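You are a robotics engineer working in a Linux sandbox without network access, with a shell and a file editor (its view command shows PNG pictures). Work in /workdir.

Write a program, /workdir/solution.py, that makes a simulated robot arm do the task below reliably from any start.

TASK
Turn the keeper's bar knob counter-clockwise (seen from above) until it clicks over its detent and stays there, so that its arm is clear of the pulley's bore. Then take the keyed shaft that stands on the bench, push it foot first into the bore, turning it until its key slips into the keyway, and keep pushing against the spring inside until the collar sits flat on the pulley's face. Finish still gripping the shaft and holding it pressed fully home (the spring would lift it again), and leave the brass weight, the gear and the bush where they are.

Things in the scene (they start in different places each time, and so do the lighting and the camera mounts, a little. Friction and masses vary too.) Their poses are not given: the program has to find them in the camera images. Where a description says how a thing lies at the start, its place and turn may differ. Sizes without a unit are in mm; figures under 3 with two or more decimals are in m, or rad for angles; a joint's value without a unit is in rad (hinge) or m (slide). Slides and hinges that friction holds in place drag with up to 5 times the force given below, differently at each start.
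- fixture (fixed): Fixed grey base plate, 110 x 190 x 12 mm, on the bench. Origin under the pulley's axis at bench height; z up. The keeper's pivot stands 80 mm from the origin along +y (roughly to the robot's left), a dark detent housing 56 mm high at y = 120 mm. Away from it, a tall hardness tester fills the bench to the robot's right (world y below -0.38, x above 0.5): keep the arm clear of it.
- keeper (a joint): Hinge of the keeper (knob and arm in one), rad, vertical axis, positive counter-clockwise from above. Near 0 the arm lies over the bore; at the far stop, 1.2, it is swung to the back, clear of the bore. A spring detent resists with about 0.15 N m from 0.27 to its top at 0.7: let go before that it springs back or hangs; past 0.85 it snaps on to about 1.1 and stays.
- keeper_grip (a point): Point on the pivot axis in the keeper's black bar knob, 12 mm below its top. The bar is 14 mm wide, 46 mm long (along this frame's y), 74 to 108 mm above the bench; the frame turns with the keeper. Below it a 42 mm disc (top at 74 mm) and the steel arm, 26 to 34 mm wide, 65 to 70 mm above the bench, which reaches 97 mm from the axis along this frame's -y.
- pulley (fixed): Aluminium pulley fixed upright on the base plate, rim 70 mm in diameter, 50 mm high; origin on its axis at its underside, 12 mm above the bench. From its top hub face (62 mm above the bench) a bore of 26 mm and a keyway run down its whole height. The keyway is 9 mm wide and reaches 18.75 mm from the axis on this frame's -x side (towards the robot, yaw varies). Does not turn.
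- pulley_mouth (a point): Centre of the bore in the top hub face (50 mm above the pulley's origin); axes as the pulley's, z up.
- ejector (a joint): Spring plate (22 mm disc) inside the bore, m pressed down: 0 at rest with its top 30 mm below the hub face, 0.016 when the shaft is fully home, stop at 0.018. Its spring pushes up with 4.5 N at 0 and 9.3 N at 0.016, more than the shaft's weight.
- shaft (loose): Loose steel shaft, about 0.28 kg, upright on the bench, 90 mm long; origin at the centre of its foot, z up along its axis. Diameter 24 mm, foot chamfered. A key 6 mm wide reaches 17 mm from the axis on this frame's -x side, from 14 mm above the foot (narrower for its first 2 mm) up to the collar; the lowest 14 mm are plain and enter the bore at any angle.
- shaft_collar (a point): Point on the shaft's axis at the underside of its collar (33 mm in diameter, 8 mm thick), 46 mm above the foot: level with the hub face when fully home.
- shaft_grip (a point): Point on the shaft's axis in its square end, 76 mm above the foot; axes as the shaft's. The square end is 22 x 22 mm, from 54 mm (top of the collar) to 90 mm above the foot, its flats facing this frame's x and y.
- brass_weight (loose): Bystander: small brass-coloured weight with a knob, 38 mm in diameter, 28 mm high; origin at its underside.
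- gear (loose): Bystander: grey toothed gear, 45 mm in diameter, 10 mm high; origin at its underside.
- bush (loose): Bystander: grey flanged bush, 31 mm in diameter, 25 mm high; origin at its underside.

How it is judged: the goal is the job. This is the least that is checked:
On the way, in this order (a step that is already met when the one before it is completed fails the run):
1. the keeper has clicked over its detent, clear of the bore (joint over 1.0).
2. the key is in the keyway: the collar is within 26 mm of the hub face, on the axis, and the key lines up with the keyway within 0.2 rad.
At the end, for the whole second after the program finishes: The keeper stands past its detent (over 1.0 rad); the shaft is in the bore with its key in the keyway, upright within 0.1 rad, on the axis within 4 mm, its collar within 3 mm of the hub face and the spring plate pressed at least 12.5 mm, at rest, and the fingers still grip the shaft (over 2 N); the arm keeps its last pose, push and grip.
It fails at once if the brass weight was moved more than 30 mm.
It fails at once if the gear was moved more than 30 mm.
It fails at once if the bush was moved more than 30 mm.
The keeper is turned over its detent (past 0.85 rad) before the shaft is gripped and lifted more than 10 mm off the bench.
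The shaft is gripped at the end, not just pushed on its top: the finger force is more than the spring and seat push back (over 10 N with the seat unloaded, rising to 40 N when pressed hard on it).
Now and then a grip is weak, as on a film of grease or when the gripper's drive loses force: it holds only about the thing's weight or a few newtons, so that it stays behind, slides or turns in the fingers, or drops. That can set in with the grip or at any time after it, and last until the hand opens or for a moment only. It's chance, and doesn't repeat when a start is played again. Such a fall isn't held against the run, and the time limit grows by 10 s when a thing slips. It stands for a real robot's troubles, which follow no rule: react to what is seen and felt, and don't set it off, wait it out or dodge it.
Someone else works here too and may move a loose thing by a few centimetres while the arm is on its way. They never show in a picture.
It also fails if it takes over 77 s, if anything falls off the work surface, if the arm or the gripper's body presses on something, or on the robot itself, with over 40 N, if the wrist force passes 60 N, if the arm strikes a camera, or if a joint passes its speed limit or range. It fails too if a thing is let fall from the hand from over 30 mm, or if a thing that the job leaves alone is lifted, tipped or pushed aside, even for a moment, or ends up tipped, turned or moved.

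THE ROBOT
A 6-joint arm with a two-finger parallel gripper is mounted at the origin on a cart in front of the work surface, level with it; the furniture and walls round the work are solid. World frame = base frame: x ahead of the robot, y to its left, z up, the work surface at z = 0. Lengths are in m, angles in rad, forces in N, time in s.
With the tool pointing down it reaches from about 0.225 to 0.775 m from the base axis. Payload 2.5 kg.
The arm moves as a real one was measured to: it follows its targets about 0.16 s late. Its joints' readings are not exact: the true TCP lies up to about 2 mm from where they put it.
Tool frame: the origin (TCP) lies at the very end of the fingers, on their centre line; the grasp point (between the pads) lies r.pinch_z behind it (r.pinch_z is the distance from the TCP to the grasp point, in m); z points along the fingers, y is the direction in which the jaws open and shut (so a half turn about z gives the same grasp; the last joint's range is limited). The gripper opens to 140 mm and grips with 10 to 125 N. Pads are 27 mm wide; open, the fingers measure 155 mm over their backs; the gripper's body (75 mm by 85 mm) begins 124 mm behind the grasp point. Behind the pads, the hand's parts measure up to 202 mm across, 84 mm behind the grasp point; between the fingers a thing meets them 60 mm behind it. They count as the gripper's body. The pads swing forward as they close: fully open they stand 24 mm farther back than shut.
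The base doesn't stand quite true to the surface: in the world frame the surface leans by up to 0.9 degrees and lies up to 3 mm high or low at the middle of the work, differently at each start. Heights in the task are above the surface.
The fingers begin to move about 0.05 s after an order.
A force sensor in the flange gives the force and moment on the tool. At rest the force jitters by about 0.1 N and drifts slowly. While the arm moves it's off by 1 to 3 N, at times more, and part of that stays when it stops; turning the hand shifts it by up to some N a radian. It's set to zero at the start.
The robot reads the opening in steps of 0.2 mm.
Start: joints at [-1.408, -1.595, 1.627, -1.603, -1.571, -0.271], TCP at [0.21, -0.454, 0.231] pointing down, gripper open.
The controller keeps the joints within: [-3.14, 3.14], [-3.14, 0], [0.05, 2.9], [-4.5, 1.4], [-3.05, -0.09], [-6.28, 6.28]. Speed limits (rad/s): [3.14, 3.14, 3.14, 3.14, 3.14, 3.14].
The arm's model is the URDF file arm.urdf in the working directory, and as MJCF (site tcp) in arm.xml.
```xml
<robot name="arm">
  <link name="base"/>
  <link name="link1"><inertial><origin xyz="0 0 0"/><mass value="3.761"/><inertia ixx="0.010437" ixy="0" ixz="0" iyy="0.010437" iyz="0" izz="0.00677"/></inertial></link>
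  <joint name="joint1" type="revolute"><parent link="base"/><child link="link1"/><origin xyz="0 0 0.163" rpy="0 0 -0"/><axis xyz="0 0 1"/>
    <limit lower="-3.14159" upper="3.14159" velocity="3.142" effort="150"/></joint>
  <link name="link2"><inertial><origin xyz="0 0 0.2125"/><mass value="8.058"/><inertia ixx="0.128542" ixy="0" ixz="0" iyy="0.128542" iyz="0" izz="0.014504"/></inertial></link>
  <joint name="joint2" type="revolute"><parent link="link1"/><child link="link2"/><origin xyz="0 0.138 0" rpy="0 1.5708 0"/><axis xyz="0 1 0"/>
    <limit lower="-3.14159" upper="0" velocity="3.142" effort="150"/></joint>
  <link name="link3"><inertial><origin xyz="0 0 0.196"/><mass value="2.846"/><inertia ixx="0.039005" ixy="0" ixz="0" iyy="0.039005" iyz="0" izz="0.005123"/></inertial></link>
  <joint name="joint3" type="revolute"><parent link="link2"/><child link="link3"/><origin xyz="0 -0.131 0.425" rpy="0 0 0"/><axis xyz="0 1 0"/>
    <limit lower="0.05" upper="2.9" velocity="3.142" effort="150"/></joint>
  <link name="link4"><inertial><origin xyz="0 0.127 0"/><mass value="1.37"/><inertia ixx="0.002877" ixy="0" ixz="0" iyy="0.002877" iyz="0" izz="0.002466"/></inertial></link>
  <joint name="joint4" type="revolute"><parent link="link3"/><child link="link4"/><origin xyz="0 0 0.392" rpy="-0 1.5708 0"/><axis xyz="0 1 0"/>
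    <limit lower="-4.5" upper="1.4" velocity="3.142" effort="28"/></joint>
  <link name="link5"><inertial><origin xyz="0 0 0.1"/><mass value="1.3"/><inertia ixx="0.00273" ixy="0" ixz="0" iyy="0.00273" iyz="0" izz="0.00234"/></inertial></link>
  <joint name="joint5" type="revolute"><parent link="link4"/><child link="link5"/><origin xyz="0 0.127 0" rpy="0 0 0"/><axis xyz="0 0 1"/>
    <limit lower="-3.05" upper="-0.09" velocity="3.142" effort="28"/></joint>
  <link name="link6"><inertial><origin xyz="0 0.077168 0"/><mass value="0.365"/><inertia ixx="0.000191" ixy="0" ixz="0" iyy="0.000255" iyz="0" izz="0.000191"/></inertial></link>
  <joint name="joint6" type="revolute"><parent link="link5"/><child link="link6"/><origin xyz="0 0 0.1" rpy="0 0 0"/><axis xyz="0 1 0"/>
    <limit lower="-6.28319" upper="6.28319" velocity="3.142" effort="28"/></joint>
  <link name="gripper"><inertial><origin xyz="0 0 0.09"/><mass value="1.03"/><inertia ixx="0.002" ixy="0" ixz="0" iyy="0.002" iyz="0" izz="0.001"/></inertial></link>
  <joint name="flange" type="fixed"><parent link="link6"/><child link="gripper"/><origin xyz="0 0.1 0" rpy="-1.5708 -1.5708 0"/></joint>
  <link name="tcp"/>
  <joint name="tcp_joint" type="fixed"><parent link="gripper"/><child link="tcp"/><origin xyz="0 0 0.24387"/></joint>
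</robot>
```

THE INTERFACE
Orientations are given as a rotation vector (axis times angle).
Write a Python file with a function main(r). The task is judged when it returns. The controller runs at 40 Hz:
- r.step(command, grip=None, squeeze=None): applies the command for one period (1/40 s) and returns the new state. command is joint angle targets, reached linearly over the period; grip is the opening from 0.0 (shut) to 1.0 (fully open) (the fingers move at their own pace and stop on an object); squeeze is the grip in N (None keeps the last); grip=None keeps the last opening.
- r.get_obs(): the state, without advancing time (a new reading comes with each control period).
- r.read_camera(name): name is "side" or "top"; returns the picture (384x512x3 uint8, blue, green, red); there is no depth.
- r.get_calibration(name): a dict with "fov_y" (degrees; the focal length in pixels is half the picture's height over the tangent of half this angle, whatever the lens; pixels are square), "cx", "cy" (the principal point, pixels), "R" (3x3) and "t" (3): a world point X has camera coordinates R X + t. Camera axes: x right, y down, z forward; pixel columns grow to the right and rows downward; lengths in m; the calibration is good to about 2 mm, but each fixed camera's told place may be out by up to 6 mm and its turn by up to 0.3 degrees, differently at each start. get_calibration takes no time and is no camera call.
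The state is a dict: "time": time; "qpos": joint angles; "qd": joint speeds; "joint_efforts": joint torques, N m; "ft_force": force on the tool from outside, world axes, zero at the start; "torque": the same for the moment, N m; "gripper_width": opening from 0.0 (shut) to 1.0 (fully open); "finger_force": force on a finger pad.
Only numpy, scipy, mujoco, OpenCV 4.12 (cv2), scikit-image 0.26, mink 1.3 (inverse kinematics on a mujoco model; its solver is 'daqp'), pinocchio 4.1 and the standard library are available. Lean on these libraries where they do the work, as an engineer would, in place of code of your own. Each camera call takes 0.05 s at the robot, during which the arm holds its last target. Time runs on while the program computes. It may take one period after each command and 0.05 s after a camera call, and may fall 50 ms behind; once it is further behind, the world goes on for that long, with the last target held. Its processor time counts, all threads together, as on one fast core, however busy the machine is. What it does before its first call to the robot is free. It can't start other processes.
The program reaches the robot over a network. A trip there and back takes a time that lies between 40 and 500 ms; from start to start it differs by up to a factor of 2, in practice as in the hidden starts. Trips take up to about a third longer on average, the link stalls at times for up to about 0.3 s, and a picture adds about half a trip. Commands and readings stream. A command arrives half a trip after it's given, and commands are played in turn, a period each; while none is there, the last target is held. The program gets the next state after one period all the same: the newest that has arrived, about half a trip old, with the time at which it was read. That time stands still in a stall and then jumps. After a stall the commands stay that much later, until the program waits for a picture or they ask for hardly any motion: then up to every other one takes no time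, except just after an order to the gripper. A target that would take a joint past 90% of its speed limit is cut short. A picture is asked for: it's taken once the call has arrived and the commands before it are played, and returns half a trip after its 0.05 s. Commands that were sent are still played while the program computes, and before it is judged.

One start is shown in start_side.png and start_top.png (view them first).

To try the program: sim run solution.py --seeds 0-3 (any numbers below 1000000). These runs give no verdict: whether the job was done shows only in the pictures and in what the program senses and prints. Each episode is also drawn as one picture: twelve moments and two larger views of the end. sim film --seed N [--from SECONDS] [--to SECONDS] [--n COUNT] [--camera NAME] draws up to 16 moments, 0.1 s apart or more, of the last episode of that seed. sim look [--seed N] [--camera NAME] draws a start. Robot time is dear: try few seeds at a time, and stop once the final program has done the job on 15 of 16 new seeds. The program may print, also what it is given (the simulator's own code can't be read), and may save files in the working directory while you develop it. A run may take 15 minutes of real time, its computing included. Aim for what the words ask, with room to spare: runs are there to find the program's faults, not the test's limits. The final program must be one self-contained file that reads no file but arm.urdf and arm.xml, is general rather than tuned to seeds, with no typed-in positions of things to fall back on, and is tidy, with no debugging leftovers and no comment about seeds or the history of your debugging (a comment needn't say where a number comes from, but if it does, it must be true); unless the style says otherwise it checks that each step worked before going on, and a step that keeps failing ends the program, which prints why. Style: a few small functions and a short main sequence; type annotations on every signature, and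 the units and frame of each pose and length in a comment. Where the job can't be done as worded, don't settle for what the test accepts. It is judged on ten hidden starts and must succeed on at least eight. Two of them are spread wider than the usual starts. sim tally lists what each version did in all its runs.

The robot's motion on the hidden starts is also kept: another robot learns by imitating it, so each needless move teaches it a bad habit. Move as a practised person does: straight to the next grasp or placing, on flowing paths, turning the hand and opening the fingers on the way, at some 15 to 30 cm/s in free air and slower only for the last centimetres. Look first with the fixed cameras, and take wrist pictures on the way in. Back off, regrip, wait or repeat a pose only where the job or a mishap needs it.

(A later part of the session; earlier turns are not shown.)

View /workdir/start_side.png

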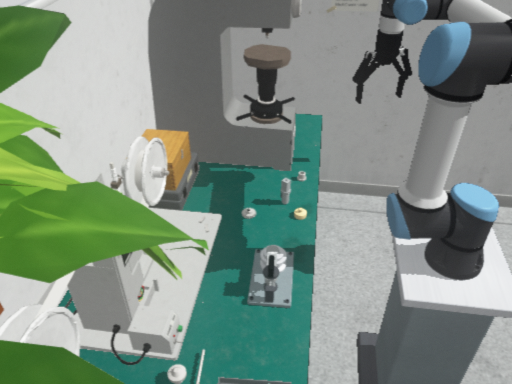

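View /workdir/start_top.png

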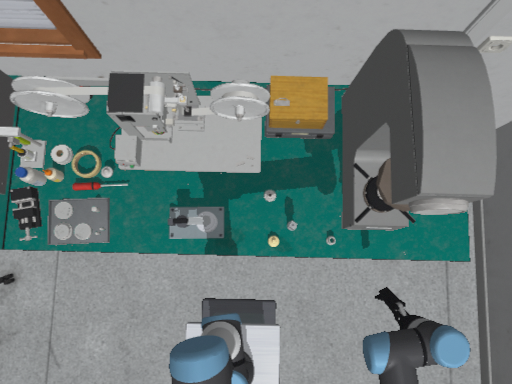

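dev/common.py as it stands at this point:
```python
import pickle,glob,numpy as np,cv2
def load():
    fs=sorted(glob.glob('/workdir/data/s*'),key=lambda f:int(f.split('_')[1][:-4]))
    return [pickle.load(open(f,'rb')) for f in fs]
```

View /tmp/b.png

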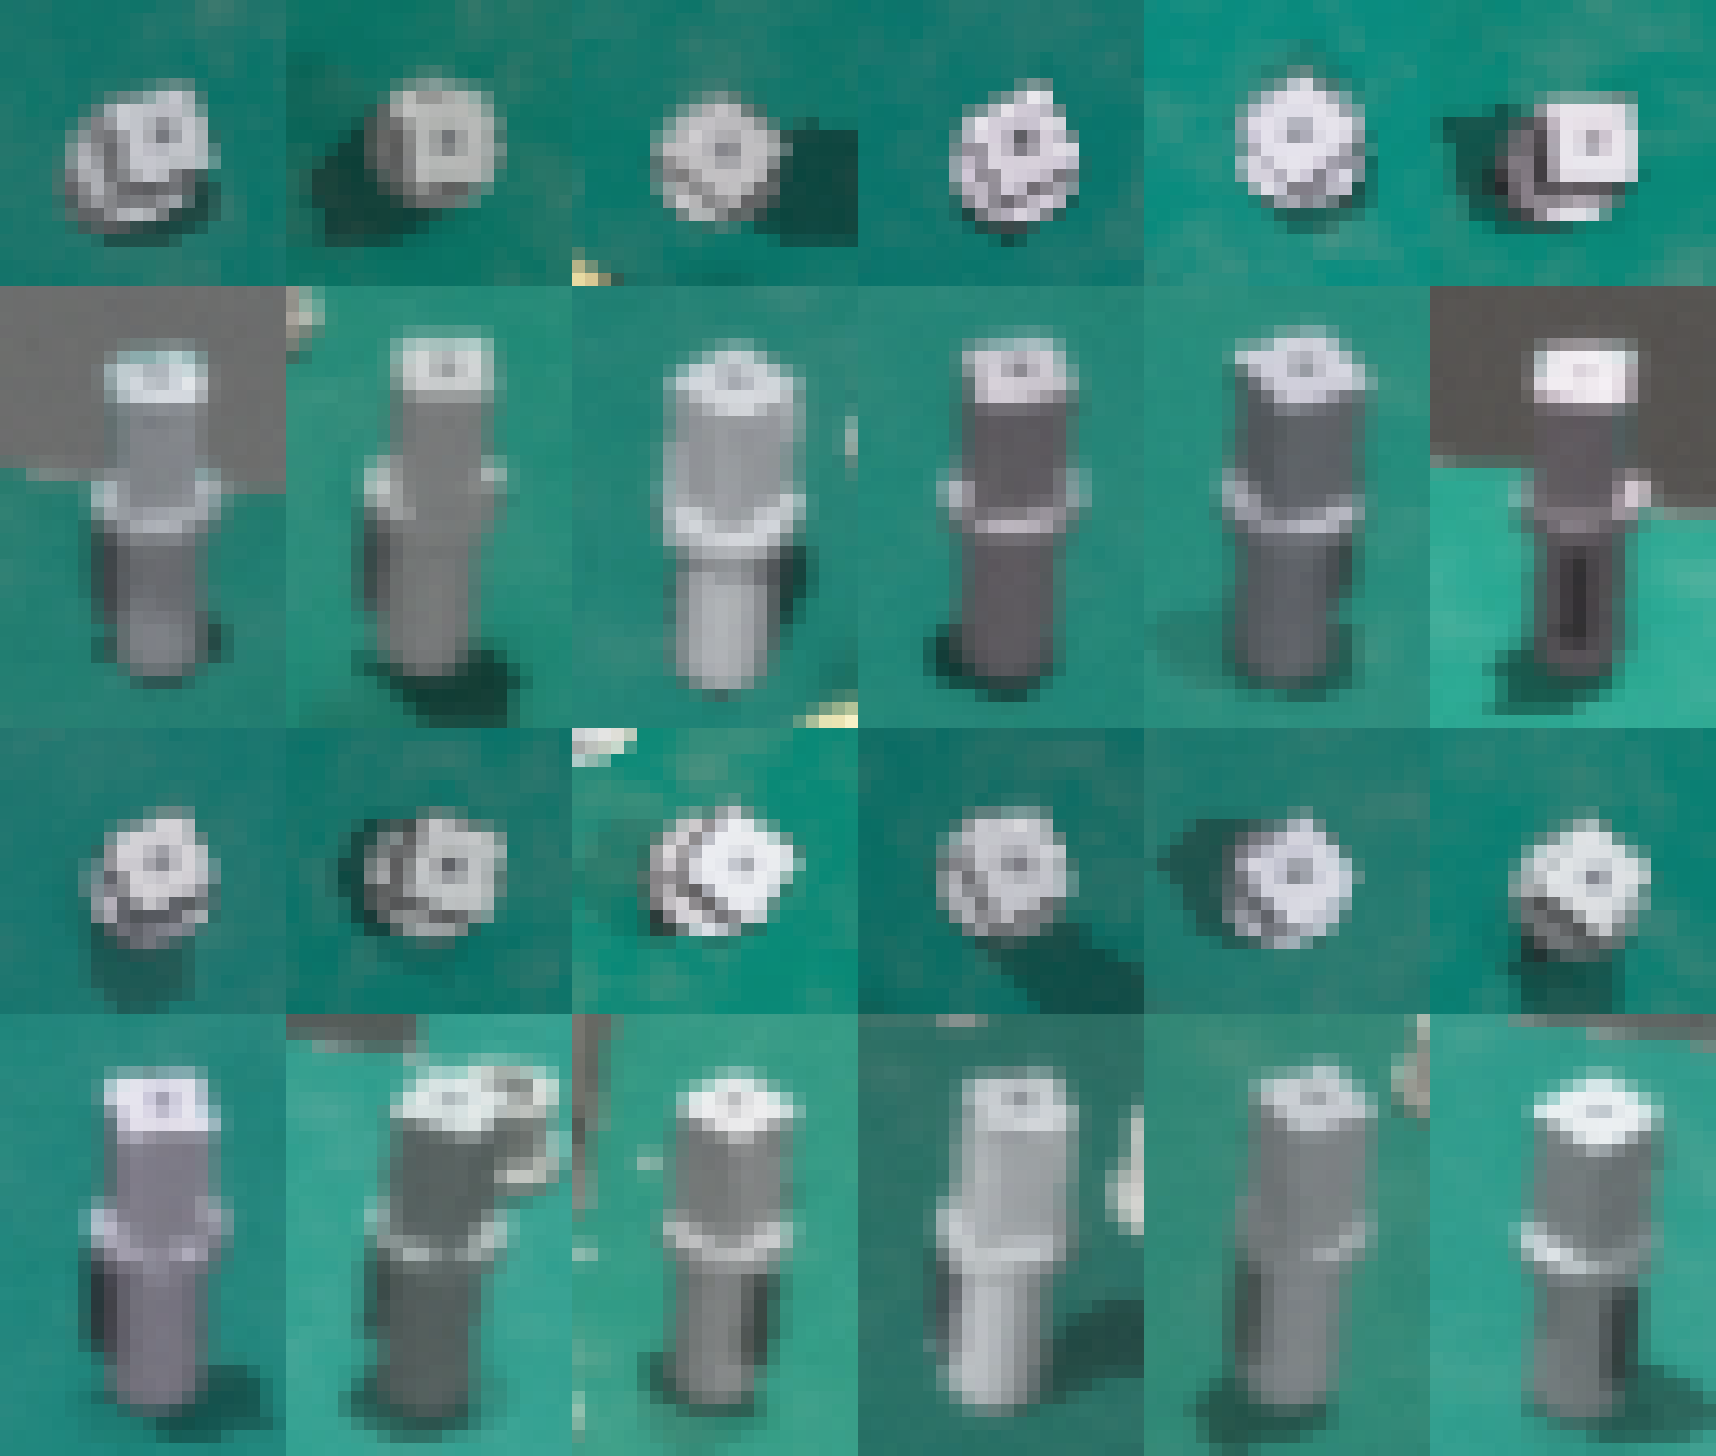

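```bash
cd /workdir/dev; cat > rect.py <<'E'
from common import *
D=load();O=[]
for d in D[:6]:
  c=d['top_cal'];f=192/np.tan(np.radians(c['fov_y'])/2)
  K=np.array([[f,0,c['cx']],[0,f,c['cy']],[0,0,1]])
  xs=0.75-np.arange(400)*.001; ys=.45-np.arange(900)*.001
  X,Y=np.meshgrid(xs,ys,indexing='ij');P=np.stack([X,Y,X*0+.012],-1)@c['R'].T+c['t'];U=P@K.T;U=(U[...,:2]/U[...,2:]).astype('f4')
  im=cv2.remap(d['top'][0],U[...,0],U[...,1],cv2.INTER_CUBIC)
  for k in range(50,400,100): im[k,::4]=(0,0,255)
  for k in range(50,900,100): im[::4,k]=(0,0,255)
  O.append(im)
cv2.imwrite('/tmp/a.png',np.vstack([np.hstack(O[i:i+2]) for i in range(0,6,2)]))
O=[]
for i,(u,v),(a,b) in [(0,(221,209),(248,252)),(3,(198,233),(282,272)),(10,(192,207),(242,268))]:
  O.append(cv2.resize(np.vstack([D[i]['top'][0][v-26:v+26,u-38:u+38],D[i]['side'][0][b-40:b+40,a-38:a+38]]),None,fx=8,fy=8,interpolation=cv2.INTER_CUBIC))
cv2.imwrite('/tmp/b.png',np.hstack(O))
for d in D: print(d['top'][0][190:200,255:262].mean((0,1)).round(),d['side'][0][300:310,200:215].mean((0,1)).round())
E
python rect.py
```

View /tmp/a.png

View /tmp/b.png

```text
[106. 117.  14.] [116. 128.  35.]
[102. 116.  25.] [122. 140.  43.]
[108. 120.  24.] [123. 136.  40.]
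[109. 118.  23.] [121. 136.  41.]
[127. 140.  16.] [128. 143.  49.]
[121. 136.  16.] [150. 170.  50.]
[112. 119.  39.] [128. 138.  39.]
[105. 115.  15.] [144. 159.  45.]
[119. 137.  15.] [140. 161.  64.]
[103. 112.  16.] [112. 123.  50.]
[111. 121.  34.] [127. 143.  72.]
[226. 224. 223.] [147. 162.  60.]
```

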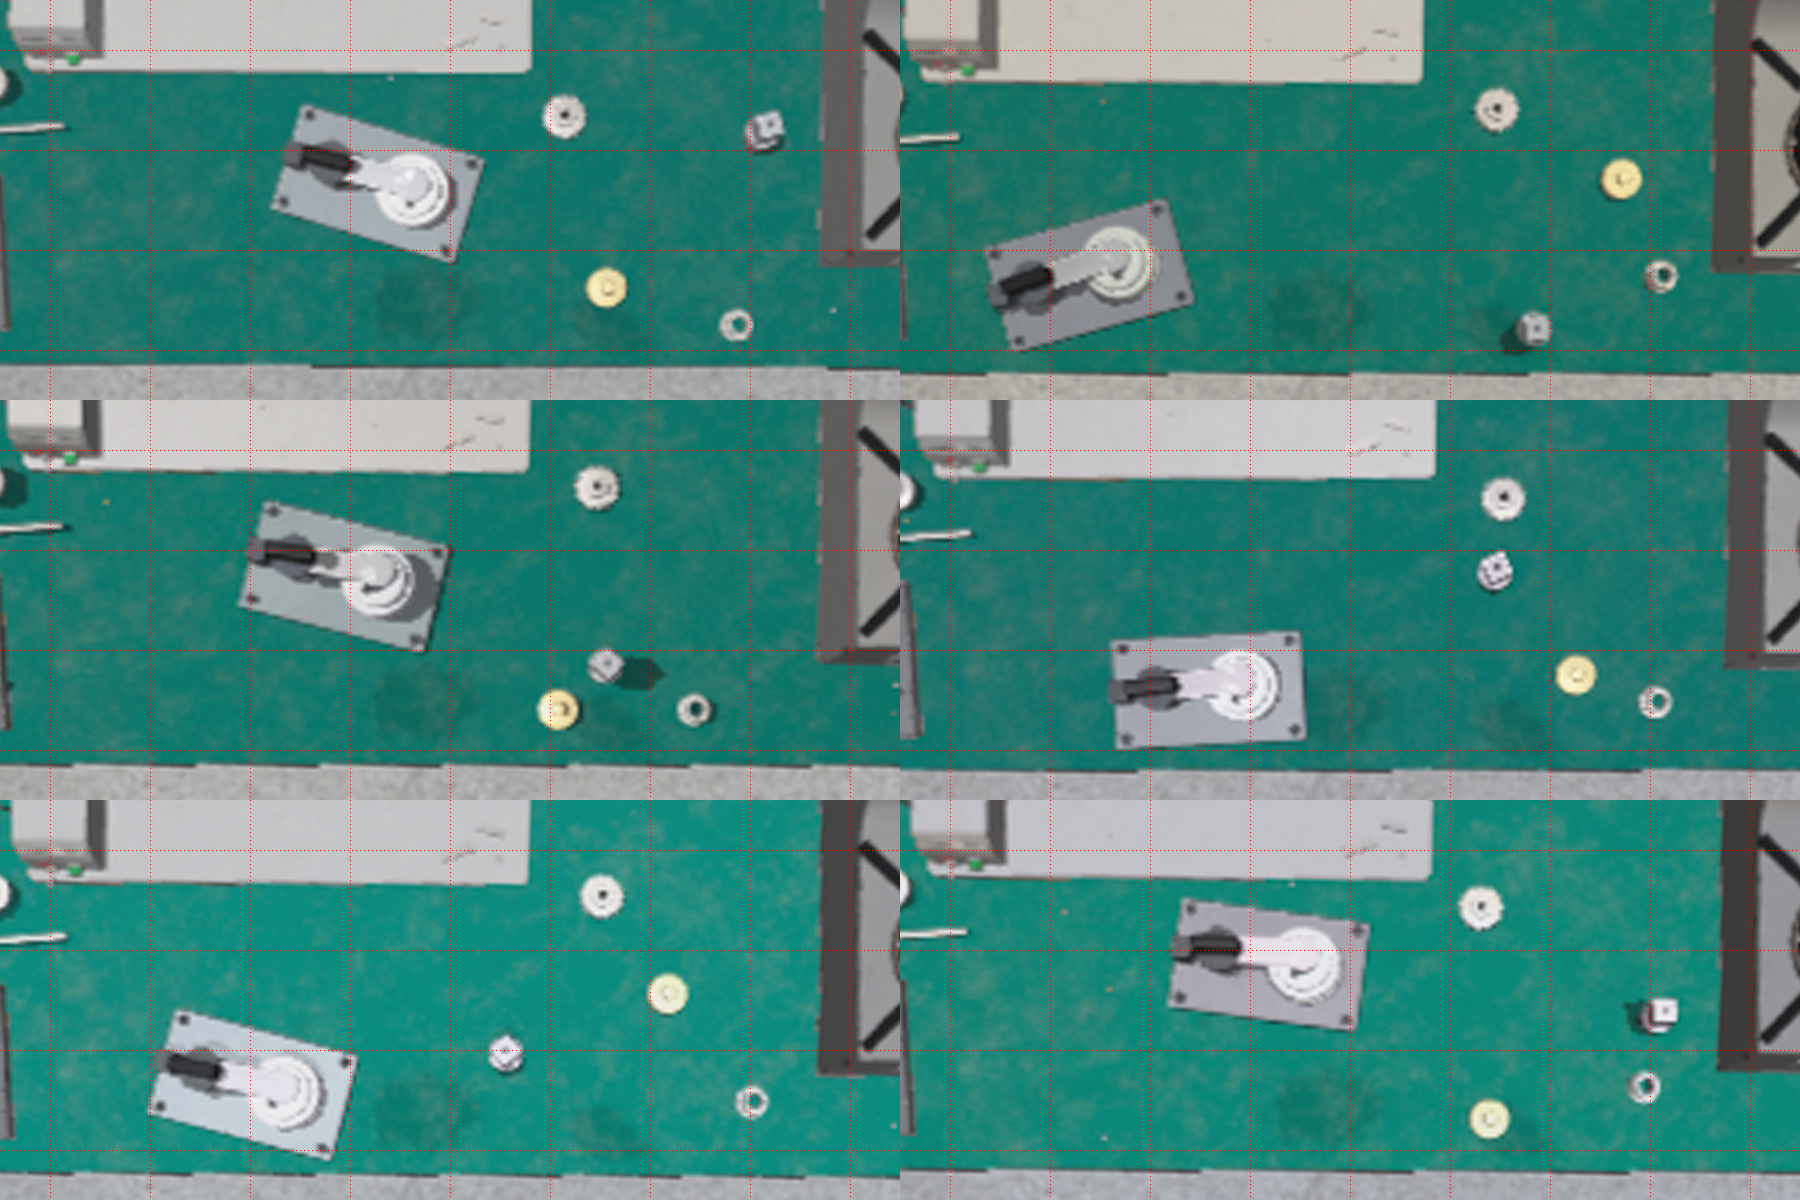

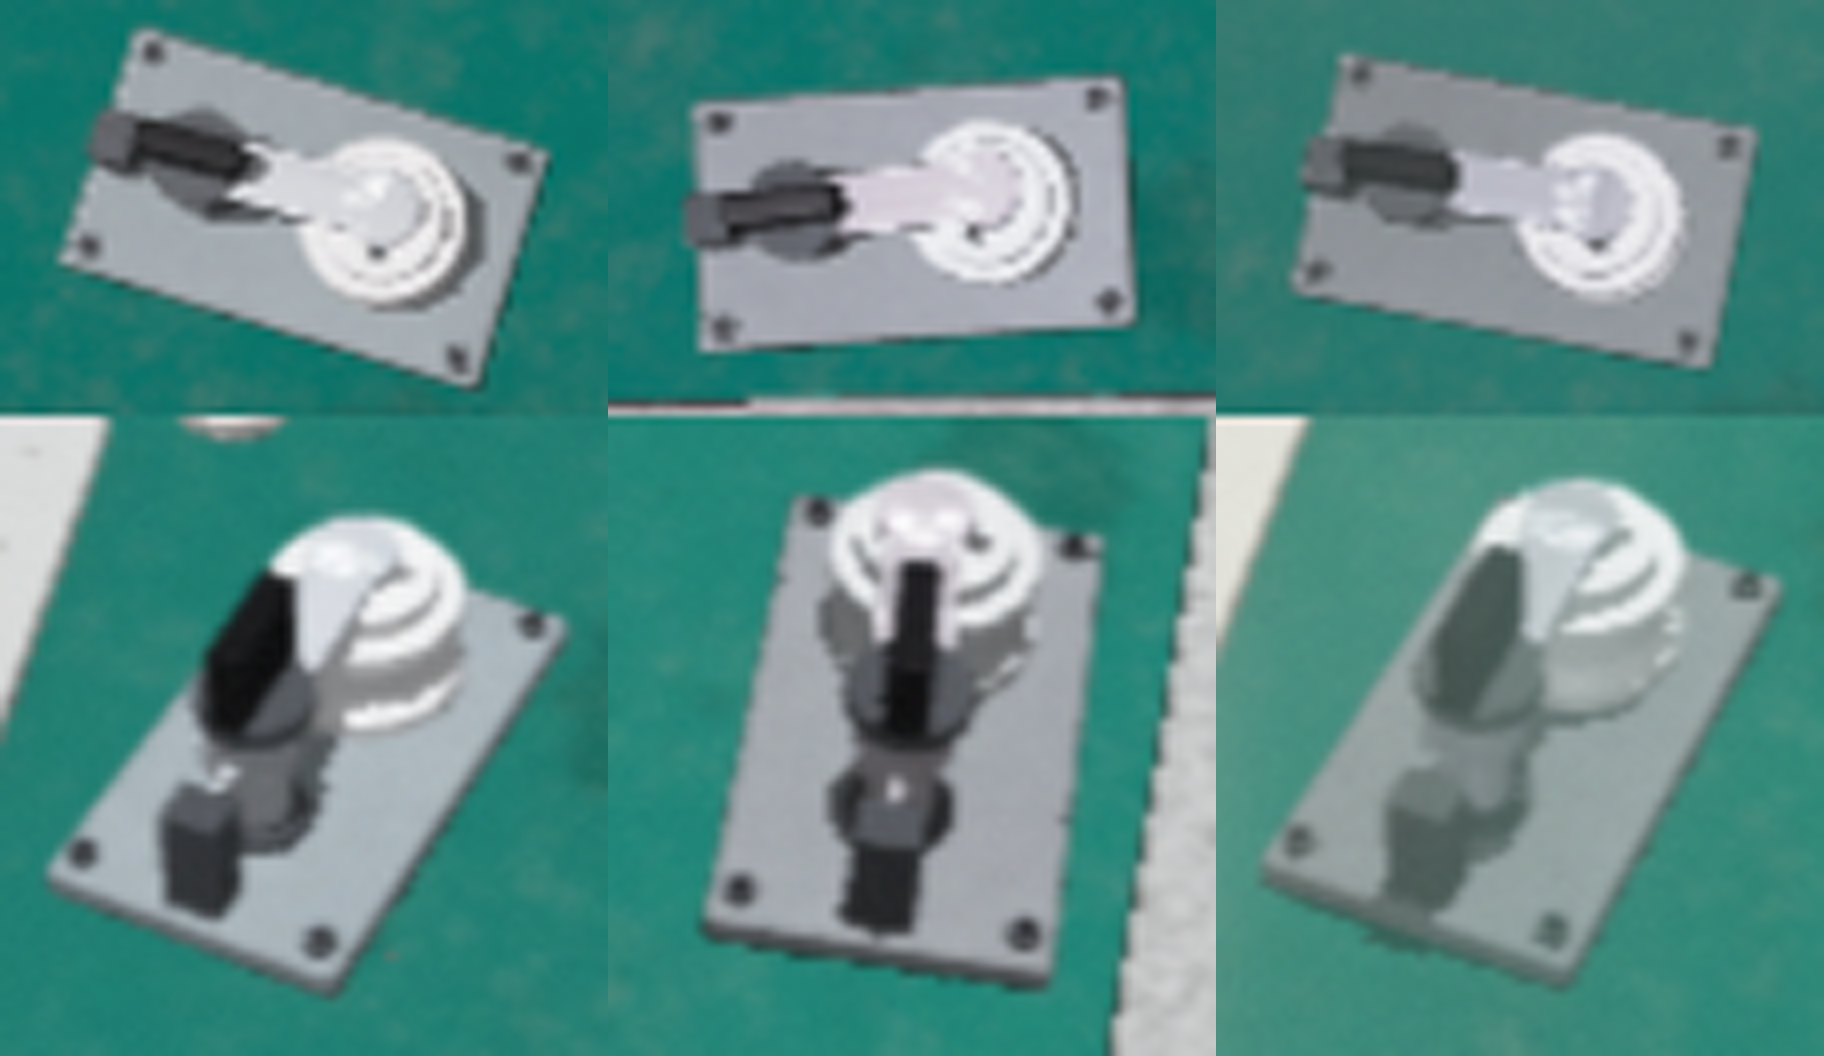

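```bash
cd /workdir/dev; cat > vis.py <<'E'
from __future__ import annotations
from dataclasses import dataclass
from typing import Any, Callable, NamedTuple
import cv2, numpy as np
from scipy.optimize import least_squares
cv2.setNumThreads(1)
Array = np.ndarray

def turn(yaw):
    c, s = np.cos(yaw), np.sin(yaw)
    return np.array([[c, -s], [s, c]])

class View:
    def __init__(self, picture, cal):
        f = picture.shape[0] / 2 / np.tan(np.radians(cal["fov_y"]) / 2)
        K = np.array([[f, 0, cal["cx"]], [0, f, cal["cy"]], [0, 0, 1]])
        self.M = K @ np.asarray(cal["R"])
        self.eye = -np.asarray(cal["R"]).T @ cal["t"]
        self.bgr = picture.astype(np.float32)
        green, red = self.bgr[..., 1], self.bgr[..., 2]
        tint = (green - red) / (green + 10)
        bench = (tint > 0.35) & (self.bgr[..., 0] > 0.7 * green)
        self.solid = np.clip(1.5 - 2 * tint / np.median(tint[bench]), 0, 1)
        k = np.median(red[bench] / green[bench])
        self.grey = (red - k * green) / (1 - k)
    def pixels(self, points):
        p = (points - self.eye) @ self.M.T
        return p[..., :2] / p[..., 2:]
    def sample(self, image, xy, z):
        uv = self.pixels(np.concatenate([xy, np.full(xy.shape[:-1] + (1,), z)], -1)).astype(np.float32)
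        return cv2.remap(image, uv[..., 0], uv[..., 1], cv2.INTER_LINEAR, borderMode=cv2.BORDER_REPLICATE)

class Prism(NamedTuple):
    outline: Array
    low: float
    high: float
    paint: int
    shade: float = 1.0

def disc(d, x=0., y=0., n=16):
    a = np.arange(n) * 2 * np.pi / n
    return np.c_[np.cos(a), np.sin(a)] * d / 2 * (1+ (np.pi/n)**2/3) + [x, y]
def box(w, l, x=0., y=0.):
    return np.array([[1, 1], [-1, 1], [-1, -1], [1, -1]]) * [w / 2, l / 2] + [x, y]

FINE=5
def render(view, window, prisms, pose):
    u0, v0, w, h = window
    n = 1 + 3 * (1 + max(p.paint for p in prisms))
    labels = np.zeros((h * FINE, w * FINE), np.uint8)
    rows = [np.eye(n)[0]]
    R = turn(pose[2])
    def fill(poly, col, vals):
        row = np.zeros(n); row[col:col+len(vals)] = vals
        cv2.fillConvexPoly(labels, poly, len(rows), cv2.LINE_8, 4); rows.append(row)
    for p in prisms:
        xy = p.outline @ R.T + pose[:2]
        m=len(xy)
        pts = np.empty((2, m, 3)); pts[..., :2] = xy; pts[0,:,2]=p.low; pts[1,:,2]=p.high
        lo, hi = np.rint(((view.pixels(pts) - [u0 - .5, v0 - .5]) * FINE - .5) * 16).astype(np.int32)
        nx=np.r_[1:m,0]
        e = xy[nx] - xy
        nor = e[:, ::-1] * [1, -1] / np.hypot(*e.T)[:, None]
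        to = view.eye[:2] - xy
        quads=np.stack([lo,lo[nx],hi[nx],hi],1)
        across = (nor @ turn(np.pi/2) @ to[0]) / np.hypot(*to[0])
        if p.high>p.low:
          for i in np.flatnonzero((nor * to).sum(1) > 0):
            fill(quads[i], 2 + 3 * p.paint, (p.shade, p.shade * across[i]))
        fill(hi, 1 + 3 * p.paint, (p.shade,))
    img = np.array(rows, np.float32)[labels]
    return cv2.GaussianBlur(cv2.resize(img, (w, h), interpolation=cv2.INTER_AREA),(3,3),BLUR).reshape(h * w, n)
BLUR=.5
G=dict(py=.040,sx=.044,sy=.084,sd=.010,rim=.054,hub=.048,hw=.018,hl=.018,post=.022,bar=.046,sz=.015,dot=.005,key=.45)
def fixture_model(keeper, G=G):
    R=turn(keeper); sw=lambda o: o@R.T+[0,.08]
    return [Prism(box(.110,.190,0,G['py']),0,.012,0),
      *[Prism(disc(G['sd'],x,G['py']+y,8),.012,G['sz'],0,.4) for x in(-G['sx'],G['sx']) for y in (-G['sy'],G['sy'])],
      Prism(disc(.07),.012,G['rim'],1),Prism(disc(G['hub']),G['rim'],.062,1),
      Prism(disc(G['post'],0,.08,8),.012,.065,0,.7),
      Prism(box(G['hw'],G['hl'],0,.12),.012,.056,2),
      Prism(sw(box(.026,.08,0,-.04)),.065,.07,1,.9),Prism(sw(disc(.034,0,-.08)),.065,.07,1,.9),
      Prism(disc(.042,0,.08),.07,.074,2),Prism(sw(box(.014,G['bar'])),.074,.108,3)]
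def shaft_model(view,pose,G=G):
    body=Prism(disc(.024),0,.046,0); key=Prism(box(.006,.006,-.014),.014,.046,0,G['key'])
    front=(turn(pose[2])[:,0]@(view.eye[:2]-pose[:2]))<0
    return [*((body,key) if front else (key,body)),Prism(disc(.033),.046,.054,0),Prism(box(.022,.022),.054,.09,1),Prism(disc(G['dot'],n=6),.09,.09,1,.55)]

class Patch:
    def __init__(self,view,prisms,pose,margin=3):
        pts=np.vstack([np.c_[p.outline@turn(pose[2]).T+pose[:2],np.full(len(p.outline),z)] for p in prisms for z in (p.low,p.high)])
        uv=view.pixels(pts); lo=np.floor(uv.min(0)).astype(int)-margin-1; hi=np.ceil(uv.max(0)).astype(int)+margin+2
        lo=np.maximum(lo,0);hi=np.minimum(hi,view.grey.shape[::-1])
        self.view=view; self.window=(*lo,*(hi-lo)); w,h=hi-lo
        crop=np.s_[lo[1]:hi[1],lo[0]:hi[0]]
        inside=(render(view,self.window,prisms,pose)[:,0]<.9).reshape(h,w).astype(np.uint8)
        hole=cv2.dilate(inside,np.ones((3,3),np.uint8))
        self.use=cv2.dilate(hole,np.ones((3,3),np.uint8)).ravel()>0
        self.grey=view.grey[crop].ravel()[self.use]; self.solid=view.solid[crop].ravel()[self.use]
        from scipy.ndimage import distance_transform_edt
        near=tuple(distance_transform_edt(hole,return_distances=False,return_indices=True))
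        self.back=cv2.medianBlur(view.grey[crop][near],3).ravel()[self.use]
        self.back_solid=cv2.medianBlur(view.solid[crop][near],3).ravel()[self.use]
    def misfit(self,prisms,pose,show=False):
        A=render(self.view,self.window,prisms,pose)[self.use].astype(float)
        b=self.grey-A[:,0]*self.back; B=A[:,1:]
        pred=B@np.linalg.solve(B.T@B+1e-2*np.eye(B.shape[1]),B.T@b)
        r=np.r_[b-pred, WS*(self.solid-1+A[:,0]*(1-self.back_solid))]/15
        if show:
            w,h=self.window[2:];o=np.zeros((4,h*w));o[:,self.use]=[self.grey,pred+A[:,0]*self.back,128+2*(b-pred),128+(self.solid-1+A[:,0]*(1-self.back_solid))*200]
            return np.hstack(o.reshape(4,h,w))
        return r/(1+r*r)**.25
WS=30
def refine(f,x,steps,n=5):
    x=np.array(x,float);S=np.diag(steps)
    for _ in range(n):
        r=f(x);J=np.array([(f(x+s)-f(x-s))/2 for s in S]).T
        d=np.linalg.solve(J.T@J+1e-3*np.eye(len(x)),-J.T@r)
        d=np.clip(1.4*d,-3,3)
        x+=S@d
        if abs(d).max()<.1:break
    return x,float(np.mean(f(x)**2))

def grid(x0,x1,y0,y1,s):
    return np.stack(np.meshgrid(np.arange(x0,x1,s),np.arange(y0,y1,s),indexing='ij'),-1)
def spot_fixture(top):
    s=.004; area=grid(.25,.85,-.4,.5,s); cell=grid(-.14,.1401,-.14,.1401,s)
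    solid=top.sample(top.solid,area,.012); grey=top.sample(top.grey,area,.07)
    best=(-9,)
    for yaw in np.arange(-1,1.01,.1):
        p=cell@turn(yaw)+[0,G['py']]
        d=np.maximum(abs(p[...,0])-.055,abs(p[...,1]-G['py'])-.095)
        norm=lambda m:(m/m.sum()).astype(np.float32)
        k1=norm((d<0)&(d>-.012))-norm((d>0)&(d<.012))
        k2=norm(np.hypot(p[...,0],p[...,1])<.03)-norm(np.hypot(p[...,0],p[...,1]-.08)<.02)
        sc=cv2.filter2D(solid,-1,k1)+cv2.filter2D(grey,-1,k2)/300
        i=np.unravel_index(sc.argmax(),sc.shape)
        if sc[i]>best[0]:best=(sc[i],np.r_[area[i]-turn(yaw)@[0,G['py']],yaw])
    return best
def fit_fixture(view,x,G=G):
    for _ in range(2):
        P=Patch(view,fixture_model(x[3],G),x)
        x,c=refine(lambda x:P.misfit(fixture_model(x[3],G),x),x,[.001,.001,.01,.03],3)
    return x,c,P
E
cat > t1.py <<'E'
from common import *
from vis import *
import time
np.set_printoptions(precision=4,suppress=True,linewidth=150)
D=load();O=[];X=[]
for d in D:
  t=time.process_time()
  V=[View(d[n][0],d[n+'_cal']) for n in('top','side')]
  s,x=spot_fixture(V[0]);t1=time.process_time()
  a,c,P=fit_fixture(V[0],np.r_[x,0]);b,c2,P2=fit_fixture(V[1],a)
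  print(round(s,2),x,a,(b-a)*1000,round(c,2),round(c2,2),round(t1-t,2),round(time.process_time()-t1,2))
  X.append((a,b))
  for p,y in((P,a),(P2,b)):
    im=p.misfit(fixture_model(y[3]),y,True);o=np.zeros((90,320));o[:im.shape[0],:im.shape[1]]=im[:90,:320];O.append(o)
pickle.dump(X,open('X.pkl','wb'))
cv2.imwrite('/tmp/a.png',cv2.resize(np.vstack([np.hstack(O[i:i+2]) for i in (0,2,4,6,20)]),None,fx=3,fy=3,interpolation=0).clip(0,255))
E
export OMP_NUM_THREADS=1 OPENBLAS_NUM_THREADS=1; python t1.py
```

View /tmp/a.png

```text
1.33 [ 0.5542  0.0338 -0.3   ] [ 0.5552  0.0349 -0.2951  0.0486] [-7.2206  7.6377  5.178   3.8721] 0.19 0.43 0.08 0.27
1.21 [0.4858 0.2258 0.3   ] [0.4853 0.2233 0.2683 0.0743] [  3.3142  -7.2701  -1.3866 -11.5932] 0.2 0.41 0.07 0.27
1.2 [ 0.5661  0.0688 -0.2   ] [ 0.5643  0.0681 -0.2472  0.0959] [  0.3555   7.4357  -1.1946 -21.2302] 0.38 0.54 0.07 0.26
1.26 [0.466  0.1042 0.1   ] [0.4624 0.1022 0.0518 0.0476] [ 0.9113  6.9062 -4.8021 -5.2745] 0.2 0.38 0.07 0.22
1.26 [ 0.4542  0.1618 -0.3   ] [ 0.4559  0.1588 -0.2577  0.04  ] [ 5.0621  0.4986  6.7725 28.585 ] 0.24 0.45 0.07 0.29
1.31 [ 0.582   0.0442 -0.1   ] [ 0.58    0.042  -0.1341  0.0863] [ 1.1688  1.8091  2.0196 12.1621] 0.23 0.51 0.07 0.24
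1.25 [ 0.47    0.0442 -0.1   ] [ 0.473   0.0442 -0.0719  0.0163] [ 0.8388  3.7669 -5.972  57.5889] 0.26 0.45 0.07 0.21
1.26 [ 0.4661 -0.0232 -0.2   ] [ 0.4679 -0.0217 -0.1631  0.0369] [-0.8314  1.6439 -1.3829 26.4405] 0.14 0.42 0.07 0.2
1.31 [0.5339 0.1928 0.2   ] [0.5318 0.1928 0.1713 0.0182] [-1.0946 -5.7791 -0.1187 -6.1734] 0.25 0.42 0.07 0.22
1.24 [ 0.5502  0.0338 -0.3   ] [ 0.5529  0.035  -0.2809  0.0478] [  12.2683    0.8818   73.1319 -124.3564] 0.42 0.85 0.07 0.27
1.3 [ 0.5541  0.1048 -0.2   ] [ 0.553   0.1052 -0.2132  0.0414] [-0.1328  6.2995  4.0881 17.0201] 0.14 0.31 0.07 0.23
1.34 [ 0.5899 -0.0392  0.2   ] [ 0.5895 -0.0413  0.1648  0.0635] [ -5.0494  11.3663   9.2449 -21.0448] 0.47 0.78 0.07 0.22
[ WARN:0@4.066] global loadsave.cpp:1063 imwrite_ Unsupported depth image for selected encoder is fallbacked to CV_8U.
```

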